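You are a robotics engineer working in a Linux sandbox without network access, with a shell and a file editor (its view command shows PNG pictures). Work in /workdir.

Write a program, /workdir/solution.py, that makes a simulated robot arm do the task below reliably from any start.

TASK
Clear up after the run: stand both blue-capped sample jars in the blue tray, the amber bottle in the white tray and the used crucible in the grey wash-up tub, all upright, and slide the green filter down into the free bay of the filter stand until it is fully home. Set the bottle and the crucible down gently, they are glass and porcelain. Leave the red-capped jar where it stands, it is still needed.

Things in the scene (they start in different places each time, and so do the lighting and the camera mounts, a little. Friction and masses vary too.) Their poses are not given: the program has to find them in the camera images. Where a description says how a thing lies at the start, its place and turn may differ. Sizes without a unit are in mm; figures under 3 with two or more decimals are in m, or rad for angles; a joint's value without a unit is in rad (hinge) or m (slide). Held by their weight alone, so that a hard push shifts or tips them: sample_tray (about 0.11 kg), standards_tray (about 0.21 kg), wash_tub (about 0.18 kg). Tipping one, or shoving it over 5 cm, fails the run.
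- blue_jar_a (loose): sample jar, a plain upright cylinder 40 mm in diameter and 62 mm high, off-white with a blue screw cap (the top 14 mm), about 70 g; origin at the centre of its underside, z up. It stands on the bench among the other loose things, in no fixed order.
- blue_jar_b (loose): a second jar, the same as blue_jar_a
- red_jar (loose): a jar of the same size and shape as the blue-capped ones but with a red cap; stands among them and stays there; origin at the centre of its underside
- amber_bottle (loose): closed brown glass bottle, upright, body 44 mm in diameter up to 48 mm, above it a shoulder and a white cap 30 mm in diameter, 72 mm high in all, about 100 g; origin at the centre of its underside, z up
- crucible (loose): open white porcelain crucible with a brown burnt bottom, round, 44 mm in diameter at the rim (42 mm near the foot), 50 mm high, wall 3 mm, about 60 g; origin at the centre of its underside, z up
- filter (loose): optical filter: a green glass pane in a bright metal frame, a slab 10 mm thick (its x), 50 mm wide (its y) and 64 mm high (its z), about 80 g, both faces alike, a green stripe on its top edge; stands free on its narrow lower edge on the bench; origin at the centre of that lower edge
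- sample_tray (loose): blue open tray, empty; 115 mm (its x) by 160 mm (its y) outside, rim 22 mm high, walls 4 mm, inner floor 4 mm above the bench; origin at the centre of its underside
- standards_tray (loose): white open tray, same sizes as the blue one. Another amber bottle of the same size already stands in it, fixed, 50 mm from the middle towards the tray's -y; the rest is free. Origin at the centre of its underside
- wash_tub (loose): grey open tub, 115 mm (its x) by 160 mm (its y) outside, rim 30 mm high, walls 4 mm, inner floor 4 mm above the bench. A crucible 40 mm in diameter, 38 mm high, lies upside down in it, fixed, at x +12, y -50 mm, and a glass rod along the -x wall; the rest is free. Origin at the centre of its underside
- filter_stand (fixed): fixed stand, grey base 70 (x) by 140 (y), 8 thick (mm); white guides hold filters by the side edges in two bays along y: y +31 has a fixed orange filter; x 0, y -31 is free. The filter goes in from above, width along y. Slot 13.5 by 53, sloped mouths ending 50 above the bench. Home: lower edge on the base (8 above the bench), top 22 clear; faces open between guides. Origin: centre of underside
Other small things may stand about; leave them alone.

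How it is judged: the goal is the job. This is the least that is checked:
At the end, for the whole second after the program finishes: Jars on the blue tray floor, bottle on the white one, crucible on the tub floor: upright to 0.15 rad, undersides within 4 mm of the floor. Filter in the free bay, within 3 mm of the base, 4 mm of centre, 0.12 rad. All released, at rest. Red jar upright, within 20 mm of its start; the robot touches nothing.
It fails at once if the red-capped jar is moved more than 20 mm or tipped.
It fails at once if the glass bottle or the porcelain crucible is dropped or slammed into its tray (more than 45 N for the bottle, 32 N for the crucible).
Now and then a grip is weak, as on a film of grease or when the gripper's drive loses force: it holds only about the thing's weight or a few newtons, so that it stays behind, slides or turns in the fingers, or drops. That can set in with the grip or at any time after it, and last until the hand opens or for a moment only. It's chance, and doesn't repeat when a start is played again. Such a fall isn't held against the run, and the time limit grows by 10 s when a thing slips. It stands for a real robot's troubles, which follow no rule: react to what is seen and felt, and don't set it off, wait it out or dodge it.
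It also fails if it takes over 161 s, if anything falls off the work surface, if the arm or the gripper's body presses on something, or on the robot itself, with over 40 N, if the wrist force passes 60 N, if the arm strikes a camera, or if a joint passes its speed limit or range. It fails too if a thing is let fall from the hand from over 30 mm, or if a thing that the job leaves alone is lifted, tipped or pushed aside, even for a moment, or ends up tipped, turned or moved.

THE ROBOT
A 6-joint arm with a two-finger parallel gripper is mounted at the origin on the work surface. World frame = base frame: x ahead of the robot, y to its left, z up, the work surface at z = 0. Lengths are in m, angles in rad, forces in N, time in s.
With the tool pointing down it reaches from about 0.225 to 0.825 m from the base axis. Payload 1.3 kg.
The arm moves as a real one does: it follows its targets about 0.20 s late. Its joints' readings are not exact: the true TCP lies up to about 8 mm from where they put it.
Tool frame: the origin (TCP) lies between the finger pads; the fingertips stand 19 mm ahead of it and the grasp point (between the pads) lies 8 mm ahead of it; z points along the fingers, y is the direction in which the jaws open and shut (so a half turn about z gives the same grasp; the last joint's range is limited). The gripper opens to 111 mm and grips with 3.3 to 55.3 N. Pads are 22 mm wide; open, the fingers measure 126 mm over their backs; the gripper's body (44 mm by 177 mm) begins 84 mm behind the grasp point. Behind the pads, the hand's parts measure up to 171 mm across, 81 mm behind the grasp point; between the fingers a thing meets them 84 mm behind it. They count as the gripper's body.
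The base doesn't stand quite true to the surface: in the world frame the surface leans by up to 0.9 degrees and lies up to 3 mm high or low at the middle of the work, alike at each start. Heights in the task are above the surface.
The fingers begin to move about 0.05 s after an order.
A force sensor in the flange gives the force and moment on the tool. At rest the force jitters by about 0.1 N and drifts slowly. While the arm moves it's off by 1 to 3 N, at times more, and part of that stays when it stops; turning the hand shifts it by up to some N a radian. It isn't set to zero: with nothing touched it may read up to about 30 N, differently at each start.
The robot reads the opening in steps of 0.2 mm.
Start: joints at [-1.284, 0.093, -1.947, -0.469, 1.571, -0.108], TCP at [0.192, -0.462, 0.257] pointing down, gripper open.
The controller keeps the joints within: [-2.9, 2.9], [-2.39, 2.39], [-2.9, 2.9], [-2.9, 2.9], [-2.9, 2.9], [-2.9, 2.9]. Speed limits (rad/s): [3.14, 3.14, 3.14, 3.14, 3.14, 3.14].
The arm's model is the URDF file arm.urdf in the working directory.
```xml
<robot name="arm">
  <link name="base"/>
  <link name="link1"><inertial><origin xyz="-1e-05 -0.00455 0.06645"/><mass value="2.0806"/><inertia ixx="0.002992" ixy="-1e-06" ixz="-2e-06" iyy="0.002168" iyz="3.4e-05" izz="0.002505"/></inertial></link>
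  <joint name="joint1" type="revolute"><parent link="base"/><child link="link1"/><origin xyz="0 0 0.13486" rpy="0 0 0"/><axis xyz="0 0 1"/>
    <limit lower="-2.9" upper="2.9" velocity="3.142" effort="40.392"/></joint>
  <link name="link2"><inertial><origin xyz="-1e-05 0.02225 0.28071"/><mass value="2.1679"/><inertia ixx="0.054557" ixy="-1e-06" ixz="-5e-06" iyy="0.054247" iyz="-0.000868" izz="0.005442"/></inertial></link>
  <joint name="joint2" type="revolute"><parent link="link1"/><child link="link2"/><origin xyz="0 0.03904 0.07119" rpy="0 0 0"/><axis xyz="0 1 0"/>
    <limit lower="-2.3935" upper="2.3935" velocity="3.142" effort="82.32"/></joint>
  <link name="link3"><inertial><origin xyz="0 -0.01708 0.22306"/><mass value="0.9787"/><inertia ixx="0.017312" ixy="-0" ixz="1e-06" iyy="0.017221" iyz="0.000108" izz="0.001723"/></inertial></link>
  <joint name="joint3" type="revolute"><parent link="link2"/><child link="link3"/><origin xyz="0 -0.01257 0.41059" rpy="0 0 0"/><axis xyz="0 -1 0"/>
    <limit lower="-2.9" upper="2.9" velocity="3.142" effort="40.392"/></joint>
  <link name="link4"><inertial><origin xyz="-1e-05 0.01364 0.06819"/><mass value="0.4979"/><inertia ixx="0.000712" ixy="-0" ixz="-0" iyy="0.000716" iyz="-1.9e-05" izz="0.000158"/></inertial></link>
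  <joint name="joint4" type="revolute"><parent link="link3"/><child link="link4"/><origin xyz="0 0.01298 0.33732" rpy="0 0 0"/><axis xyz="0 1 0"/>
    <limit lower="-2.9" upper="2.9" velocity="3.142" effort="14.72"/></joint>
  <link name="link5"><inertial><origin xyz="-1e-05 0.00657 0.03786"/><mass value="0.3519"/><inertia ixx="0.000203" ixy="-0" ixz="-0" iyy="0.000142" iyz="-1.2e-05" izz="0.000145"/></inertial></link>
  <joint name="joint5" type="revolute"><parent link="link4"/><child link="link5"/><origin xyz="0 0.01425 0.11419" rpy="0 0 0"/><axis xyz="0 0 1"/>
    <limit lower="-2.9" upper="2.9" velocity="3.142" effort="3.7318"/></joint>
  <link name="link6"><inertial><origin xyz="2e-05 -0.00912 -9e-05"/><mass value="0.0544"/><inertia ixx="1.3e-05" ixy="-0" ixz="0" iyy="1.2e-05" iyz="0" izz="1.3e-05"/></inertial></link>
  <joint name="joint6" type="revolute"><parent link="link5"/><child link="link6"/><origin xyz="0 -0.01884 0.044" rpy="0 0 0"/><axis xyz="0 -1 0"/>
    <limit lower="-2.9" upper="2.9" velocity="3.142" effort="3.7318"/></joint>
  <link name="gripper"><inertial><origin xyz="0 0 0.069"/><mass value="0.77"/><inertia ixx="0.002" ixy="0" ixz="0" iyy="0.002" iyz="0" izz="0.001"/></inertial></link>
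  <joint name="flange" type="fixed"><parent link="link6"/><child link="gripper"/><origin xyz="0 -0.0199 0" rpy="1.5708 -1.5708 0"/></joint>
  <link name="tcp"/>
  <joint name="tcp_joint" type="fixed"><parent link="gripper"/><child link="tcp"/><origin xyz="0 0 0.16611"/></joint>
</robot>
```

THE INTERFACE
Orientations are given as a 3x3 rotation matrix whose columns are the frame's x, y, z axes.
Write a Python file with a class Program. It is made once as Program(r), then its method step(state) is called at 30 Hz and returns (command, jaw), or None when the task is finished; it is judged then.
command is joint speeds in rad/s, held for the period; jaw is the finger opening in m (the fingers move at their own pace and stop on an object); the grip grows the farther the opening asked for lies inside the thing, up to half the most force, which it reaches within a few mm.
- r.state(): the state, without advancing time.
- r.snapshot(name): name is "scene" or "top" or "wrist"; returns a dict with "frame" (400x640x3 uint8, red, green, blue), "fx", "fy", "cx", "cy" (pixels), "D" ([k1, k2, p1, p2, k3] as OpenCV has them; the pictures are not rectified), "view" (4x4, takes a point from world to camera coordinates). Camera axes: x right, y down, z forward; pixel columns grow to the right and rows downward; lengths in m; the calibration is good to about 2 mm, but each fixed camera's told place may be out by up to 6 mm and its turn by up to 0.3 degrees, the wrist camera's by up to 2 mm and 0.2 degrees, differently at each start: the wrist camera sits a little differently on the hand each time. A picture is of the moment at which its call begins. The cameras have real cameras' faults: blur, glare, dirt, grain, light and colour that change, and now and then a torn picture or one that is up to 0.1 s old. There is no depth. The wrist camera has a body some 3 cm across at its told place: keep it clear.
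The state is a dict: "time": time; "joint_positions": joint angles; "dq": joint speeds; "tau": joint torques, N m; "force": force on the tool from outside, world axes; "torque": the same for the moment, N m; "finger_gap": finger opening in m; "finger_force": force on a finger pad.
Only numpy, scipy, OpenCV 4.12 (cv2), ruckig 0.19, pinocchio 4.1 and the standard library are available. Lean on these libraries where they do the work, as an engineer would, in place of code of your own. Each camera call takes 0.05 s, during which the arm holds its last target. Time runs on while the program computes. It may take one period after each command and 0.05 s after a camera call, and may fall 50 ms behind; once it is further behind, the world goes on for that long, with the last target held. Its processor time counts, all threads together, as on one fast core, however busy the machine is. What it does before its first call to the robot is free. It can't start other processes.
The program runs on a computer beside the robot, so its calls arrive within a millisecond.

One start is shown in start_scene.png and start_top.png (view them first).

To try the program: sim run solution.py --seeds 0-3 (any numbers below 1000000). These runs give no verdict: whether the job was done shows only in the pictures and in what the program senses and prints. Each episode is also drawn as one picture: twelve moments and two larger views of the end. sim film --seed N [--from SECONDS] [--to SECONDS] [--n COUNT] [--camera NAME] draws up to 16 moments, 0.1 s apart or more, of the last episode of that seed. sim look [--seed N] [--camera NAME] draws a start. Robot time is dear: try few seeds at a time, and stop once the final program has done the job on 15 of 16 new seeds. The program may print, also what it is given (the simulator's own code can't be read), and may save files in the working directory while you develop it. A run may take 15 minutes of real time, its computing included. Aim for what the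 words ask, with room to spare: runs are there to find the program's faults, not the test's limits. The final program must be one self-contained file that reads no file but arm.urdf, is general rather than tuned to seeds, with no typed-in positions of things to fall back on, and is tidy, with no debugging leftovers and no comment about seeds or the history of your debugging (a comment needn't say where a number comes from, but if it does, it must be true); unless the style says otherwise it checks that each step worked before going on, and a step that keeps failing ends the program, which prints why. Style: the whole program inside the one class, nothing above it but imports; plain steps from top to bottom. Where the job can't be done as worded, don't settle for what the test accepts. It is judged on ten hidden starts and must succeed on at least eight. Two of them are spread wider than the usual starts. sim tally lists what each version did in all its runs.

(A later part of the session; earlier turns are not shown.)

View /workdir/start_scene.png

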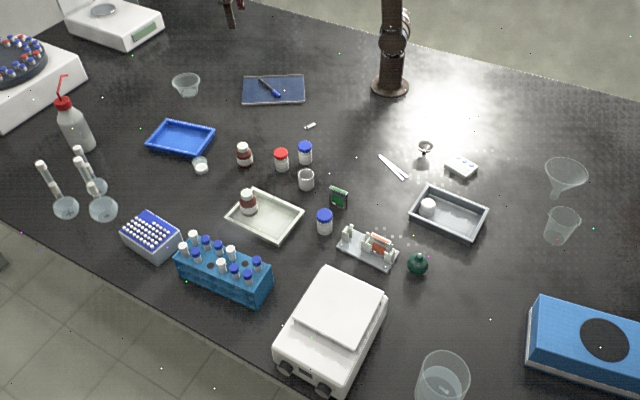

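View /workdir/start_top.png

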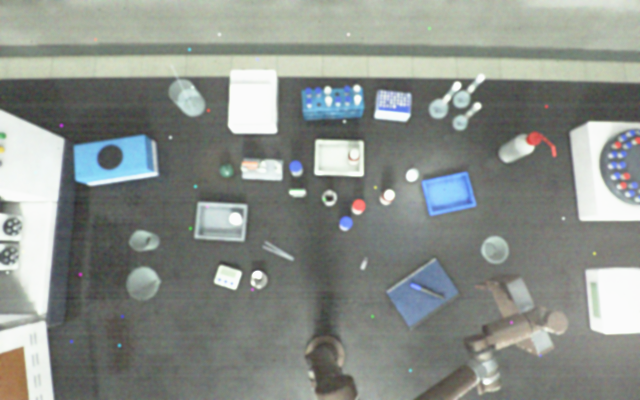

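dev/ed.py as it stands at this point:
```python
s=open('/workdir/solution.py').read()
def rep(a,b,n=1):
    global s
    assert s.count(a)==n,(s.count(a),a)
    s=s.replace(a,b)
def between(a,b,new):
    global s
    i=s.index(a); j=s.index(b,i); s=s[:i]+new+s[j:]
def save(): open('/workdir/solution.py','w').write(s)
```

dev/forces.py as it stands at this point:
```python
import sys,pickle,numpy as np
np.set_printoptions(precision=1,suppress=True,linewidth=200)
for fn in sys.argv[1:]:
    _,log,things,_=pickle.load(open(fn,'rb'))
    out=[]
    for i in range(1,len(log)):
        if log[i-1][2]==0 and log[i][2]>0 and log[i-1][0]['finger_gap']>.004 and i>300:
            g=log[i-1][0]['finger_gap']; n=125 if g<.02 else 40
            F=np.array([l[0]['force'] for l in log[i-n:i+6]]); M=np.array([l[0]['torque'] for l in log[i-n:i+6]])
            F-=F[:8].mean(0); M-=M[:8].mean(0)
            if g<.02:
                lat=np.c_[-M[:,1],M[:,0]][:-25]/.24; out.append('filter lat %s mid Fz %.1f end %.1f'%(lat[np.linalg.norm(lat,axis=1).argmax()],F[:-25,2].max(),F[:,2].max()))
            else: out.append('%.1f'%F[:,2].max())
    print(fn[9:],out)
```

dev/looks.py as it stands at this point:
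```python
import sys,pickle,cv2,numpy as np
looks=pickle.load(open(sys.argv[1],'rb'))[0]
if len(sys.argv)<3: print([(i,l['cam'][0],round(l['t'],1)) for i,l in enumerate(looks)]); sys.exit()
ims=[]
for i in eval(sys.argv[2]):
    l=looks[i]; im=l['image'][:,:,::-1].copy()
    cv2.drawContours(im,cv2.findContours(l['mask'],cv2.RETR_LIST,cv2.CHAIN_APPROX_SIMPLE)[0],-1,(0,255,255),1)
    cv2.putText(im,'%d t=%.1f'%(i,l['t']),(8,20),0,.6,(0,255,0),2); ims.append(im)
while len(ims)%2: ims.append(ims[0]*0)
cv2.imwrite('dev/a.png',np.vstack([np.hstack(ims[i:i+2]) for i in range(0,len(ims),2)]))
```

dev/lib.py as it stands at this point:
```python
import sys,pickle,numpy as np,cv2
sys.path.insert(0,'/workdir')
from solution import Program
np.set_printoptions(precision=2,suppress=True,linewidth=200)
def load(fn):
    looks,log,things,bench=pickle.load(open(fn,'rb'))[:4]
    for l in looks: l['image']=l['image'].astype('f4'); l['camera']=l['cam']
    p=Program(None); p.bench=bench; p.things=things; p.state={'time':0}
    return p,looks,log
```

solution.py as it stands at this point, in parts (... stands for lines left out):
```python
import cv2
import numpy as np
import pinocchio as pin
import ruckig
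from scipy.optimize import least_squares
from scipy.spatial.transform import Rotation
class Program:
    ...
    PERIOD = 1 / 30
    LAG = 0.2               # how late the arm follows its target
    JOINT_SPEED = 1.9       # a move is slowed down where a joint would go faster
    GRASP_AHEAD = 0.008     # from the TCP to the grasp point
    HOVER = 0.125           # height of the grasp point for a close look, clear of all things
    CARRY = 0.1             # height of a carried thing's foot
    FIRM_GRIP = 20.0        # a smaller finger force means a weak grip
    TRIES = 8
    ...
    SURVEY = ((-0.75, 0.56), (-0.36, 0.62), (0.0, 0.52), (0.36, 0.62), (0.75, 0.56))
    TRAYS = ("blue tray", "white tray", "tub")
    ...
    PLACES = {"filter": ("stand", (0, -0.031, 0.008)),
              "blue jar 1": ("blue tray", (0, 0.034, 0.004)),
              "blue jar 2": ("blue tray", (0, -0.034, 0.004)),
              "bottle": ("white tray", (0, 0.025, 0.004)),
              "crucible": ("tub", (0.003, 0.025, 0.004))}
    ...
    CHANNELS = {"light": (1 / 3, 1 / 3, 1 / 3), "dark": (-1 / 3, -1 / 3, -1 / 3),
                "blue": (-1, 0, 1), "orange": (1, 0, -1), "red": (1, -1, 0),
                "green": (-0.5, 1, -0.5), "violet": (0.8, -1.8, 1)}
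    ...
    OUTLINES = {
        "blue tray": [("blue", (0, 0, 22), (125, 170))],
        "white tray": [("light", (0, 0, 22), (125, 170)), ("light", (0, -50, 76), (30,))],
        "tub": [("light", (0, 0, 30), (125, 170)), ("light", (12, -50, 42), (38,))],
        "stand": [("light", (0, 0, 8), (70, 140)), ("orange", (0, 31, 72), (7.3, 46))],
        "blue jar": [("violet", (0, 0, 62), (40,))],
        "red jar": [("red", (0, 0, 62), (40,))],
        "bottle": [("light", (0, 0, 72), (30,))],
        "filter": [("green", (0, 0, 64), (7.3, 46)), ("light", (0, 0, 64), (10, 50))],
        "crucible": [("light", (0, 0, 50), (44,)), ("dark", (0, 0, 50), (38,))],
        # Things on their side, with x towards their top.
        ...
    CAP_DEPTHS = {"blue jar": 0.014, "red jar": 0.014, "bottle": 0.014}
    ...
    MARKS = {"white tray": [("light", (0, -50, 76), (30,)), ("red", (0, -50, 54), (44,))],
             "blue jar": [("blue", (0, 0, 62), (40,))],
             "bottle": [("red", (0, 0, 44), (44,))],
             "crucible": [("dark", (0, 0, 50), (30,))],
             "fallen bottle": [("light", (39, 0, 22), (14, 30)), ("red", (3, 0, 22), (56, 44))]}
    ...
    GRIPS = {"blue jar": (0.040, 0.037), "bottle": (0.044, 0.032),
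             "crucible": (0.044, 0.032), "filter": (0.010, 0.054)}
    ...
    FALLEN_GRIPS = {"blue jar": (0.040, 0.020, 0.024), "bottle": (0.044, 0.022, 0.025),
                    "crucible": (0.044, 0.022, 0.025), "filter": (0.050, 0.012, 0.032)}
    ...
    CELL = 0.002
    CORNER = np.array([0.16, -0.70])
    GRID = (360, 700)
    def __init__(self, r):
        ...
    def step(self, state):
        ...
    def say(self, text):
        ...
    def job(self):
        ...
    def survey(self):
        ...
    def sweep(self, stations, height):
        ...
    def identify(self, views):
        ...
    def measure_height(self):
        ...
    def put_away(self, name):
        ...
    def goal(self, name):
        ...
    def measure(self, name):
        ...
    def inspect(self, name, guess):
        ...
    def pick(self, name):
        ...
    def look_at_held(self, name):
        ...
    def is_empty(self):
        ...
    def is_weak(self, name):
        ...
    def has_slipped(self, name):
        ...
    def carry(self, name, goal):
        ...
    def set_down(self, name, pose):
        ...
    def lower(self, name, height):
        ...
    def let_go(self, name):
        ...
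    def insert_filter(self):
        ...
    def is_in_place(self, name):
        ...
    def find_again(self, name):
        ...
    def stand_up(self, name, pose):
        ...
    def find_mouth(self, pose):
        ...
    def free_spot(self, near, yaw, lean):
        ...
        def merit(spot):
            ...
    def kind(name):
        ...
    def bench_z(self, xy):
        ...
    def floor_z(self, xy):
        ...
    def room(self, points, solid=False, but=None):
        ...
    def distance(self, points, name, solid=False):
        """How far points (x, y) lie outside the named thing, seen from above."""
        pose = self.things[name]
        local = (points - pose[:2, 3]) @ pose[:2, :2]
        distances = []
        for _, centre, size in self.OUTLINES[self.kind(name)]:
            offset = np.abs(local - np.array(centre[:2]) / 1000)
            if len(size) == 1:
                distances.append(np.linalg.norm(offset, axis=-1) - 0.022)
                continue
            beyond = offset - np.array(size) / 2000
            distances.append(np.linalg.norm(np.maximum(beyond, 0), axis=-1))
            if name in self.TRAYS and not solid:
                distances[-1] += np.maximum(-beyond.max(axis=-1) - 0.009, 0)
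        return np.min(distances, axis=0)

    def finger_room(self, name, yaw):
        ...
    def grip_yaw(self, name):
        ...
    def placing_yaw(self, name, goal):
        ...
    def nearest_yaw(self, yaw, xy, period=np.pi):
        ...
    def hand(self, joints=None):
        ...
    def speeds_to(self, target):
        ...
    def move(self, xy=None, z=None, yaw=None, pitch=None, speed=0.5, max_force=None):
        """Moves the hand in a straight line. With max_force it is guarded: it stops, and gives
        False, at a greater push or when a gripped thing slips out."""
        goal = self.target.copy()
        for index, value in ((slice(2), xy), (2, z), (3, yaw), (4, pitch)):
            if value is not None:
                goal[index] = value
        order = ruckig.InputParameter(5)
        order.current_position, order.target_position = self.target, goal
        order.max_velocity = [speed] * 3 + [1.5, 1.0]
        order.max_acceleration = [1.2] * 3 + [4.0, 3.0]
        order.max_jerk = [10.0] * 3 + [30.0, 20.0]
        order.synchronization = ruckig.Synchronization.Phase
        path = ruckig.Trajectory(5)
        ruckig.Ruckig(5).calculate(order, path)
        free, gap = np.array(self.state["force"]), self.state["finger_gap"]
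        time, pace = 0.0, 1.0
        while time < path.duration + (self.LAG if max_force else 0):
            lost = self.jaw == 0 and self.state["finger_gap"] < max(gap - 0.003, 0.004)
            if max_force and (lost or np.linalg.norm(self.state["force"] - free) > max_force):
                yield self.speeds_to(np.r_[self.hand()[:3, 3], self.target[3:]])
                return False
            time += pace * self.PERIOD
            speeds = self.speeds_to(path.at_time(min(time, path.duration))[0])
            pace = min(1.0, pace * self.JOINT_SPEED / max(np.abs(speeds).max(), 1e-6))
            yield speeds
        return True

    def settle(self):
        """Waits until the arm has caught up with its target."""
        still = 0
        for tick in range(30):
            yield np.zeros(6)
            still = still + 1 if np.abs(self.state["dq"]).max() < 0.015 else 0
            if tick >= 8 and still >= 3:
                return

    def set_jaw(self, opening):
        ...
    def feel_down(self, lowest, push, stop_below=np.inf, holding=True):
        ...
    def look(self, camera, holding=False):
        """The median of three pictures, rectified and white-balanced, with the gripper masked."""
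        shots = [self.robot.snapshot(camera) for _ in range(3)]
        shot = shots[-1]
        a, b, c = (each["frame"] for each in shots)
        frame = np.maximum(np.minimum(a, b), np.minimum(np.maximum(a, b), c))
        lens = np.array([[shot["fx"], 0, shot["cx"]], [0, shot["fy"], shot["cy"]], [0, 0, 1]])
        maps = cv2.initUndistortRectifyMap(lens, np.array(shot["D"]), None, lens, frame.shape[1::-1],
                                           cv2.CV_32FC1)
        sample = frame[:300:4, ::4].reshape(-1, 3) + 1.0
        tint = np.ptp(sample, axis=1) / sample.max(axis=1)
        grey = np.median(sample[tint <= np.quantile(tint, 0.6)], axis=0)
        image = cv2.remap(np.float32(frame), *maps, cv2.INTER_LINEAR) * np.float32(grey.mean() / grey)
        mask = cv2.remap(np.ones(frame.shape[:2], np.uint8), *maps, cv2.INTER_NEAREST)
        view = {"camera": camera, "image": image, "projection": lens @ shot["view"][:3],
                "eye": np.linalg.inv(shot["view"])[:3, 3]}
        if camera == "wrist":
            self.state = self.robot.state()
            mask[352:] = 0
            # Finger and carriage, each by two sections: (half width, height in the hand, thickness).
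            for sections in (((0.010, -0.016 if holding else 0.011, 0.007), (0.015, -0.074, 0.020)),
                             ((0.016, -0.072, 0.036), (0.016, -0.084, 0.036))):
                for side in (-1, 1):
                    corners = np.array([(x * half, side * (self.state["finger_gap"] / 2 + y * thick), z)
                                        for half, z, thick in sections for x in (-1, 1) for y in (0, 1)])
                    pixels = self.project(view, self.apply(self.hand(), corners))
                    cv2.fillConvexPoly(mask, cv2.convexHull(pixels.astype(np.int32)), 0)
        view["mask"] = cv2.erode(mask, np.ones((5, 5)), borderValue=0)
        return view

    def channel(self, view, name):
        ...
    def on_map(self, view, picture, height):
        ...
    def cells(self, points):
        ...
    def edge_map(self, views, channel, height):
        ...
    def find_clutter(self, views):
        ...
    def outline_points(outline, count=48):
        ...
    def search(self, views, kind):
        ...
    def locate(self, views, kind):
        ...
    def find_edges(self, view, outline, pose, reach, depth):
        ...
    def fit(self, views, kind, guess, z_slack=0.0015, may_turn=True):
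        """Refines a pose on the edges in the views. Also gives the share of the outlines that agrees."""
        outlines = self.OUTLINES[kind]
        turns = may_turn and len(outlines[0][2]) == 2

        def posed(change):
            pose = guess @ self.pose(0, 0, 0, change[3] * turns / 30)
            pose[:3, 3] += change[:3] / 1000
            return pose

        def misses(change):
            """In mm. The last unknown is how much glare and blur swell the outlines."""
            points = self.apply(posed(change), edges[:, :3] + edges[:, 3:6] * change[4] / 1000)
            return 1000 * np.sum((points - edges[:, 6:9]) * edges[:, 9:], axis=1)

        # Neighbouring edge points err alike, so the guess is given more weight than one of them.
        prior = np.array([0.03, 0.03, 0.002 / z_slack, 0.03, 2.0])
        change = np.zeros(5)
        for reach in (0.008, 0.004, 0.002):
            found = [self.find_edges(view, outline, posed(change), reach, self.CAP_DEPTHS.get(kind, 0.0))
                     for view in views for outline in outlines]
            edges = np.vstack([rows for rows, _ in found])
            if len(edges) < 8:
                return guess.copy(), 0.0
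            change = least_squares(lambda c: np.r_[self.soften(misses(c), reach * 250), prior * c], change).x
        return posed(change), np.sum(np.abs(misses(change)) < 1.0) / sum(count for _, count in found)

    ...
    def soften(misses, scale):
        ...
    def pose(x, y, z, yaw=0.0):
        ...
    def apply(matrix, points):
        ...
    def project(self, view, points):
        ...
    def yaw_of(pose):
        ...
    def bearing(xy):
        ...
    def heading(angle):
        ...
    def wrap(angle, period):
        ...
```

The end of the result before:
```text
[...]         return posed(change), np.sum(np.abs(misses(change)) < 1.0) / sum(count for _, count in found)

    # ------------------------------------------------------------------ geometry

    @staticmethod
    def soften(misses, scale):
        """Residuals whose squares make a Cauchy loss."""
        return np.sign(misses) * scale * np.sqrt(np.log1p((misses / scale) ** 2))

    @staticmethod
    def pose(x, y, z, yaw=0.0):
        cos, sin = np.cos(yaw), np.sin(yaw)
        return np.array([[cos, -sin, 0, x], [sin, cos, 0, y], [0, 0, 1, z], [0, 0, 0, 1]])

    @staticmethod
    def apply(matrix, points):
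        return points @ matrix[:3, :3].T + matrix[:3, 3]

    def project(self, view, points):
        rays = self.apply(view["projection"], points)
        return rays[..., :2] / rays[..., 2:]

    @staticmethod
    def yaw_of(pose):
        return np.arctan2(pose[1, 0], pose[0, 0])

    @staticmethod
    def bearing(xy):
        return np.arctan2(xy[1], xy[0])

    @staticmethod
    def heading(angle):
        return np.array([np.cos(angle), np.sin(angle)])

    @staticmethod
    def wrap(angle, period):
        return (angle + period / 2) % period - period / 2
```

```bash
cd /workdir/dev; cp master.py ../solution.py; python - <<'E'
from ed import *
between('        goal = self.target.copy()\n','    def settle','''        start, goal = self.target, self.target.copy()
        for index, value in ((slice(2), xy), (2, z), (3, yaw), (4, pitch)):
            if value is not None:
                goal[index] = value
        # Speed, acceleration and jerk for travel, yaw and pitch, as shares of the whole way.
        way = goal - start
        spans = np.maximum([np.linalg.norm(way[:3]), abs(way[3]), abs(way[4])], 1e-4)
        limits = np.array([[speed, 1.5, 1.0], [1.3, 4.0, 3.0], [11.0, 30.0, 20.0]]) / spans
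        order, path = ruckig.InputParameter(1), ruckig.Trajectory(1)
        order.current_position, order.target_position = [0.0], [1.0]
        order.max_velocity, order.max_acceleration, order.max_jerk = limits.min(axis=1, keepdims=True).tolist()
        ruckig.Ruckig(1).calculate(order, path)

        free, gap = np.array(self.state["force"]), self.state["finger_gap"]
        time, pace = 0.0, 1.0
        while time < path.duration + (self.LAG if max_force else 0):
            lost = self.jaw == 0 and self.state["finger_gap"] < max(gap - 0.003, 0.004)
            if max_force and (lost or np.linalg.norm(self.state["force"] - free) > max_force):
                here = np.r_[self.hand()[:3, 3], self.target[3:]]
                for target in np.linspace(self.target, here, 4)[1:]:
                    yield self.speeds_to(target)
                return False
            time += pace * self.PERIOD
            speeds = self.speeds_to(start + way * path.at_time(min(time, path.duration))[0][0])
            pace = min(1.0, pace * self.JOINT_SPEED / max(np.abs(speeds).max(), 1e-6))
            yield speeds
        return True

''')
rep('''"""How far points (x, y) lie outside the named thing, seen from above."""''','''"""How far points (x, y) lie from the named thing, seen from above. Unless it is taken as
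        solid, a tray counts by its walls and its fixed contents."""''')
rep('''        """The median of three pictures, rectified and white-balanced, with the gripper masked."""''','''        """The median of three pictures, rectified and white-balanced, with the gripper masked.
        When holding, the fingertips are not masked, as the thing's top is in front of them."""''')
rep('''        # Neighbouring edge points err alike, so the guess is given more weight than one of them.
''','''        # How firmly x, y, z, the turn and the swelling are held to the guess.
''')
save()
E
cd ..; cp solution.py dev/master.py; grep -v '#DBG' dev/master.py > solution.py; sim run solution.py --seeds 100-103
```

```text
seed 100: ran (86.96 s, 3.96 s of it while the program computed)
  peaks (forces smoothed over 0.04 s; joint_speed as a share of its limit): {'wrist_N': 6.67, 'joint_speed': 0.58}
  printed:
    [ 31.3 s] The filter is in place, 4 mm from its spot.
    [ 44.9 s] The blue jar 1 is in place, 3 mm from its spot.
    [ 58.6 s] The blue jar 2 is in place, 2 mm from its spot.
    [ 71.8 s] The bottle is in place, 1 mm from its spot.
    [ 84.6 s] The crucible is in place, 2 mm from its spot.
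    [ 85.7 s] Job done.
seed 101: ran (87.18 s, 3.91 s of it while the program computed)
  peaks (forces smoothed over 0.04 s; joint_speed as a share of its limit): {'wrist_N': 6.87, 'joint_speed': 0.57}
  printed:
    [ 31.5 s] The filter is in place, 1 mm from its spot.
    [ 44.4 s] The blue jar 1 is in place, 2 mm from its spot.
    [ 58.2 s] The blue jar 2 is in place, 0 mm from its spot.
    [ 72.3 s] The bottle is in place, 0 mm from its spot.
    [ 84.8 s] The crucible is in place, 2 mm from its spot.
    [ 85.9 s] Job done.
seed 102: ran (92.76 s, 4.06 s of it while the program computed)
  peaks (forces smoothed over 0.04 s; joint_speed as a share of its limit): {'wrist_N': 6.73, 'joint_speed': 0.46}
  printed:
    [ 34.9 s] The filter is in place, 0 mm from its spot.
    [ 48.2 s] The blue jar 1 is in place, 1 mm from its spot.
    [ 61.9 s] The blue jar 2 is in place, 2 mm from its spot.
    [ 77.8 s] The bottle is in place, 3 mm from its spot.
    [ 90.4 s] The crucible is in place, 3 mm from its spot.
    [ 91.5 s] Job done.
seed 103: ran (87.24 s, 3.98 s of it while the program computed)
  peaks (forces smoothed over 0.04 s; joint_speed as a share of its limit): {'wrist_N': 6.02, 'joint_speed': 0.53}
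  printed:
    [ 32.2 s] The filter is in place, 2 mm from its spot.
    [ 44.4 s] The blue jar 1 is in place, 3 mm from its spot.
    [ 56.9 s] The blue jar 2 is in place, 3 mm from its spot.
    [ 69.7 s] The bottle is in place, 1 mm from its spot.
    [ 84.9 s] The crucible is in place, 3 mm from its spot.
    [ 85.9 s] Job done.
seed 100 drawn, picture: /workdir/pics/film_29_100.png
seed 101 drawn, picture: /workdir/pics/film_29_101.png
seed 102 drawn, picture: /workdir/pics/film_29_102.png
seed 103 drawn, picture: /workdir/pics/film_29_103.png
4 run
```

```bash
cd /workdir; cat > dev/ends.py <<'E'
import sys,cv2,numpy as np,glob
ims=[]
for s in sys.argv[1:]:
    f=sorted(glob.glob('/workdir/pics/film_*_%s.png'%s),key=lambda f:int(f.split('_')[-2]))[-1]; im=cv2.imread(f)
    a=cv2.resize(im[450+20:450+190,900+50:900+270],None,fx=2.4,fy=2.4,interpolation=cv2.INTER_CUBIC)
    b=cv2.resize(im[790:980,720:1090],(795,408),interpolation=cv2.INTER_CUBIC)
    r=np.hstack([a,b]); cv2.putText(r,s,(5,25),0,.8,(0,255,255),2); ims.append(r)
cv2.imwrite('/workdir/dev/a.png',np.vstack(ims))
E
python dev/ends.py 100 101 102 103; sim film --seed 100 --from 29 --to 34 --n 6 --camera wrist
```

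View /workdir/dev/a.png

```text
picture: /workdir/pics/part_1_100.png
```

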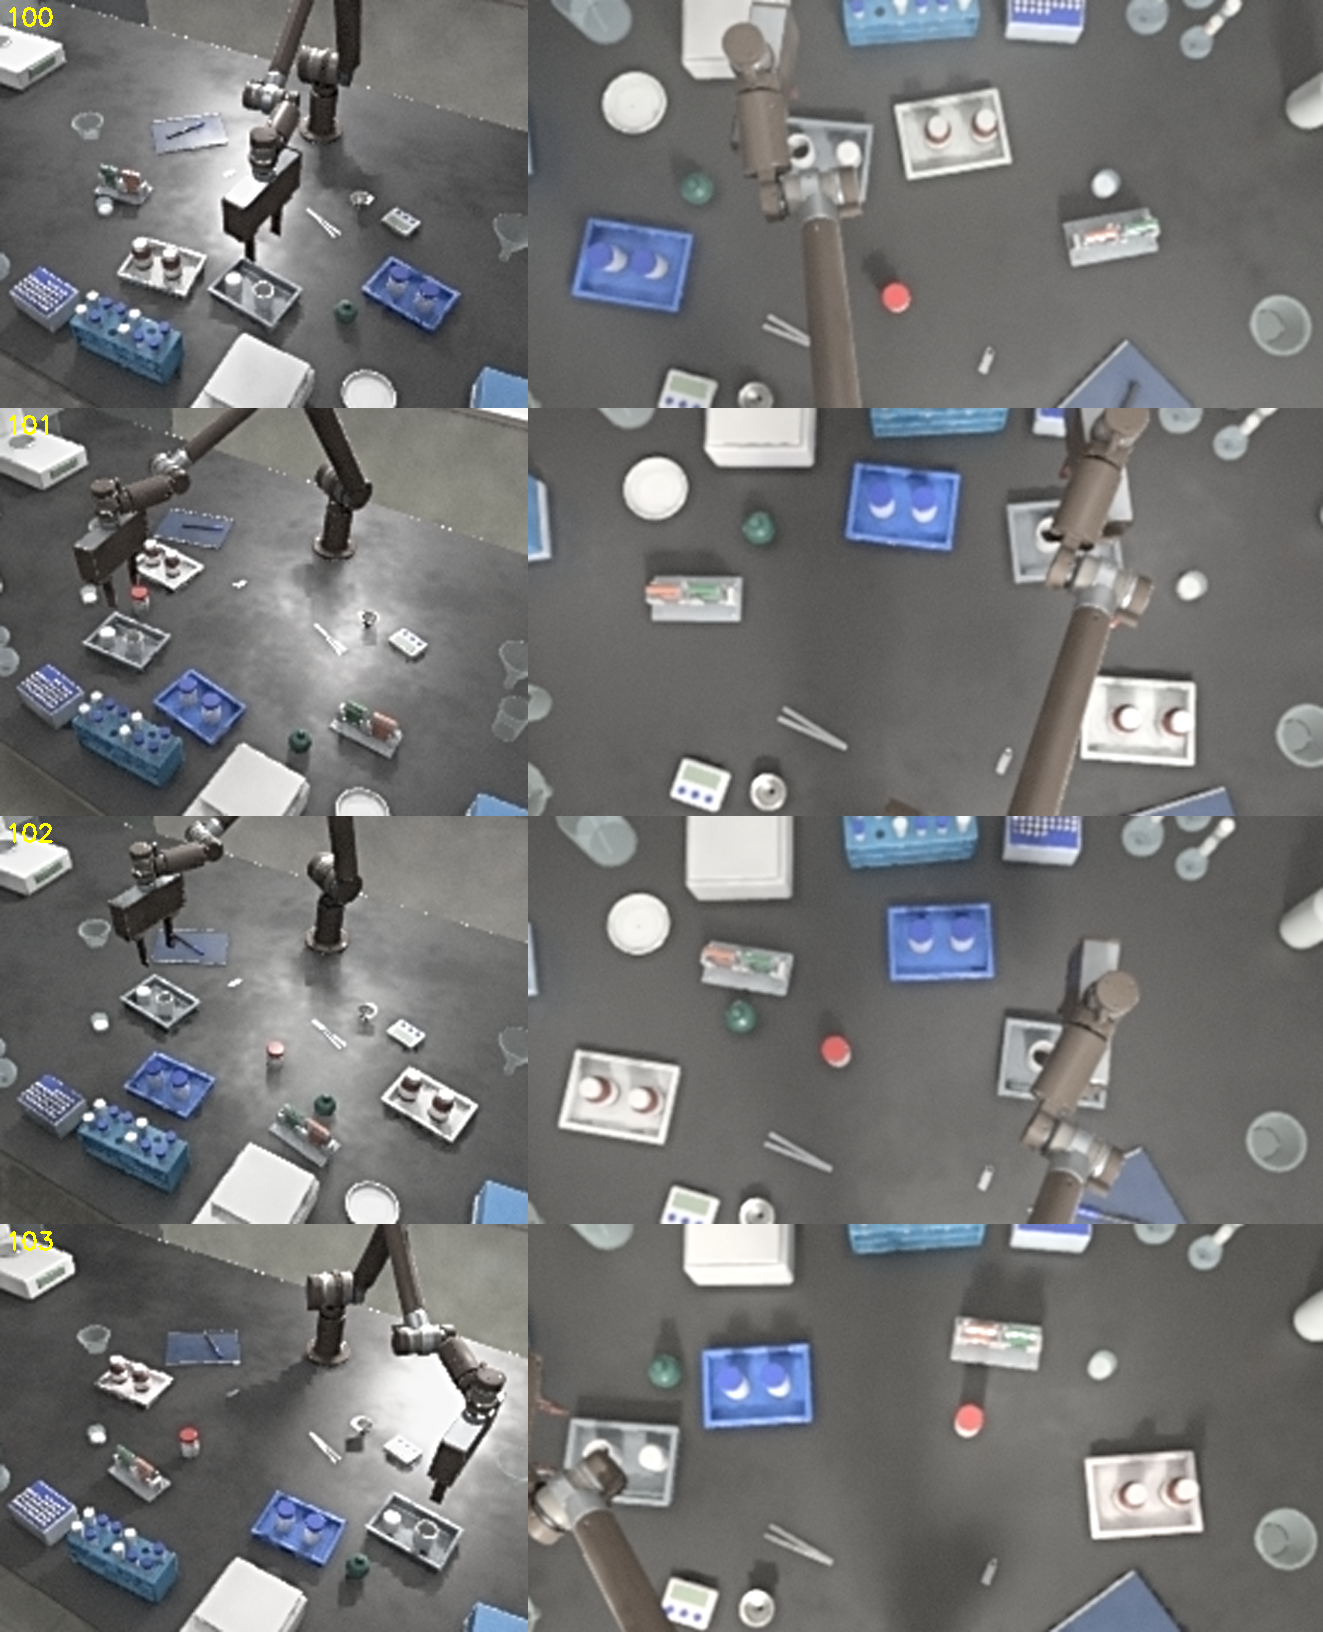

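View /workdir/pics/part_1_100.png

```bash
cd /workdir; cat > dev/stop_tail.py <<'E'
class Program(Program):
    def put_away(s,name):
        yield from super().put_away(name)
        b=s.goal('filter')
        for d in ((0.12,-0.04),(-0.12,-0.04),(0,-0.07)):
            yield from s.move(b[:2,3]+d,0.125); yield from s.settle(); s.look('wrist')
        raise RuntimeError('enough')
E
(cat dev/master.py; echo "TAG='k';DROP=None"; cat dev/tail.py dev/stop_tail.py) > dev/run.py; sim run dev/run.py --seeds 100 | tail -n 16; python dev/forces.py dev/data/k_*; python dev/looks.py dev/data/k_* [-4,-3,-2,-1]; cat > dev/t13.py <<'E'
from lib import *
import glob
p,L,log=load(glob.glob('dev/data/k_*')[0]); S=p.things['stand']; Si=np.linalg.inv(S)
p.OUTLINES=dict(p.OUTLINES,base=p.OUTLINES['stand'][:1],orange=p.OUTLINES['stand'][1:],green=[("green",(0,-31,72),(7.3,46))])
for k in('base','orange','green'):
    T,a=p.fit(L[-4:],k,S,.02); print(k,(Si@T)[:3,3]*1000,a)
E
python dev/t13.py
```

View /workdir/dev/a.png

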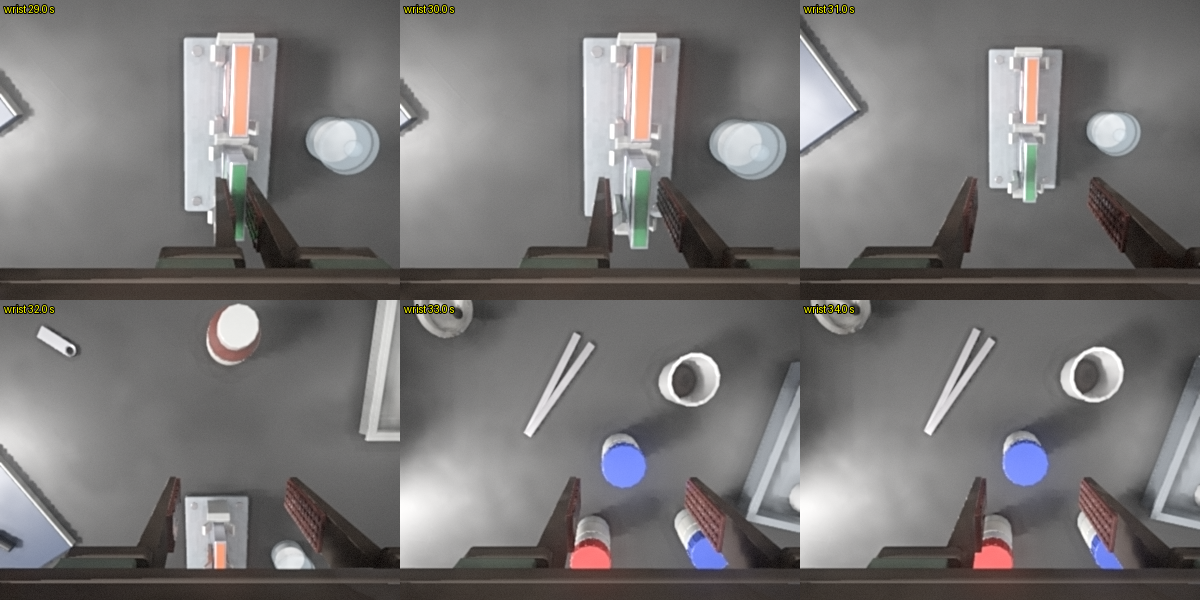

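```text
    [  9.4 s] filter [(0.81, [0.545, -0.186]), (0.81, [0.545, -0.186]), (0.3, [0.534, -0.202]), (0.3, [0.534, -0.202])]
    [  9.4 s] crucible [(0.48, [0.474, 0.181]), (0.16, [0.242, 0.207]), (0.1, [0.342, -0.567]), (0.04, [0.878, -0.428])]
    [  9.4 s] bench [ 0.01   -0.0078 -0.0059]
    [ 16.3 s] rise 0.0000 0.90
    [ 18.0 s] filter seen [-0.0014 -0.0019  0.0002] 1.00
    [ 20.1 s] held [0.0008 0.0007 0.0542]
    [ 21.1 s]   in hand [-0.0001 -0.0002 -0.    ] 0.96 gap 0.0099 f 27.6
    [ 23.5 s]   in hand [-0.0001 -0.0001 -0.    ] 0.77 gap 0.0099 f 27.6
    [ 23.7 s] stand [ 0.5018 -0.3773  0.0097] 0.91 miss [-0.     -0.0019] -0.002
    [ 24.8 s] stand [ 0.5016 -0.3768  0.0099] 0.92 miss [-0.0003  0.0006] 0.008
    [ 29.5 s] touch 0.0018 moved [ 0.0022 -0.003 ]
    [ 31.3 s] filter placed [ 0.0018 -0.0034  0.0002] 0.84
    [ 31.3 s] The filter is in place, 4 mm from its spot.
    [ 36.4 s] Stopped: enough
seed 100 drawn, picture: /workdir/pics/film_30_100.png
1 run
k_ad74.pkl ['filter lat [ 0.1 -0.1] mid Fz 1.7 end 7.2']
base [ 0.04 -2.12  2.54] 0.8373493975903614
orange [-0.62 -0.06  4.04] 0.9929577464788732
green [ 0.57 -1.46  5.54] 0.9711538461538461
```

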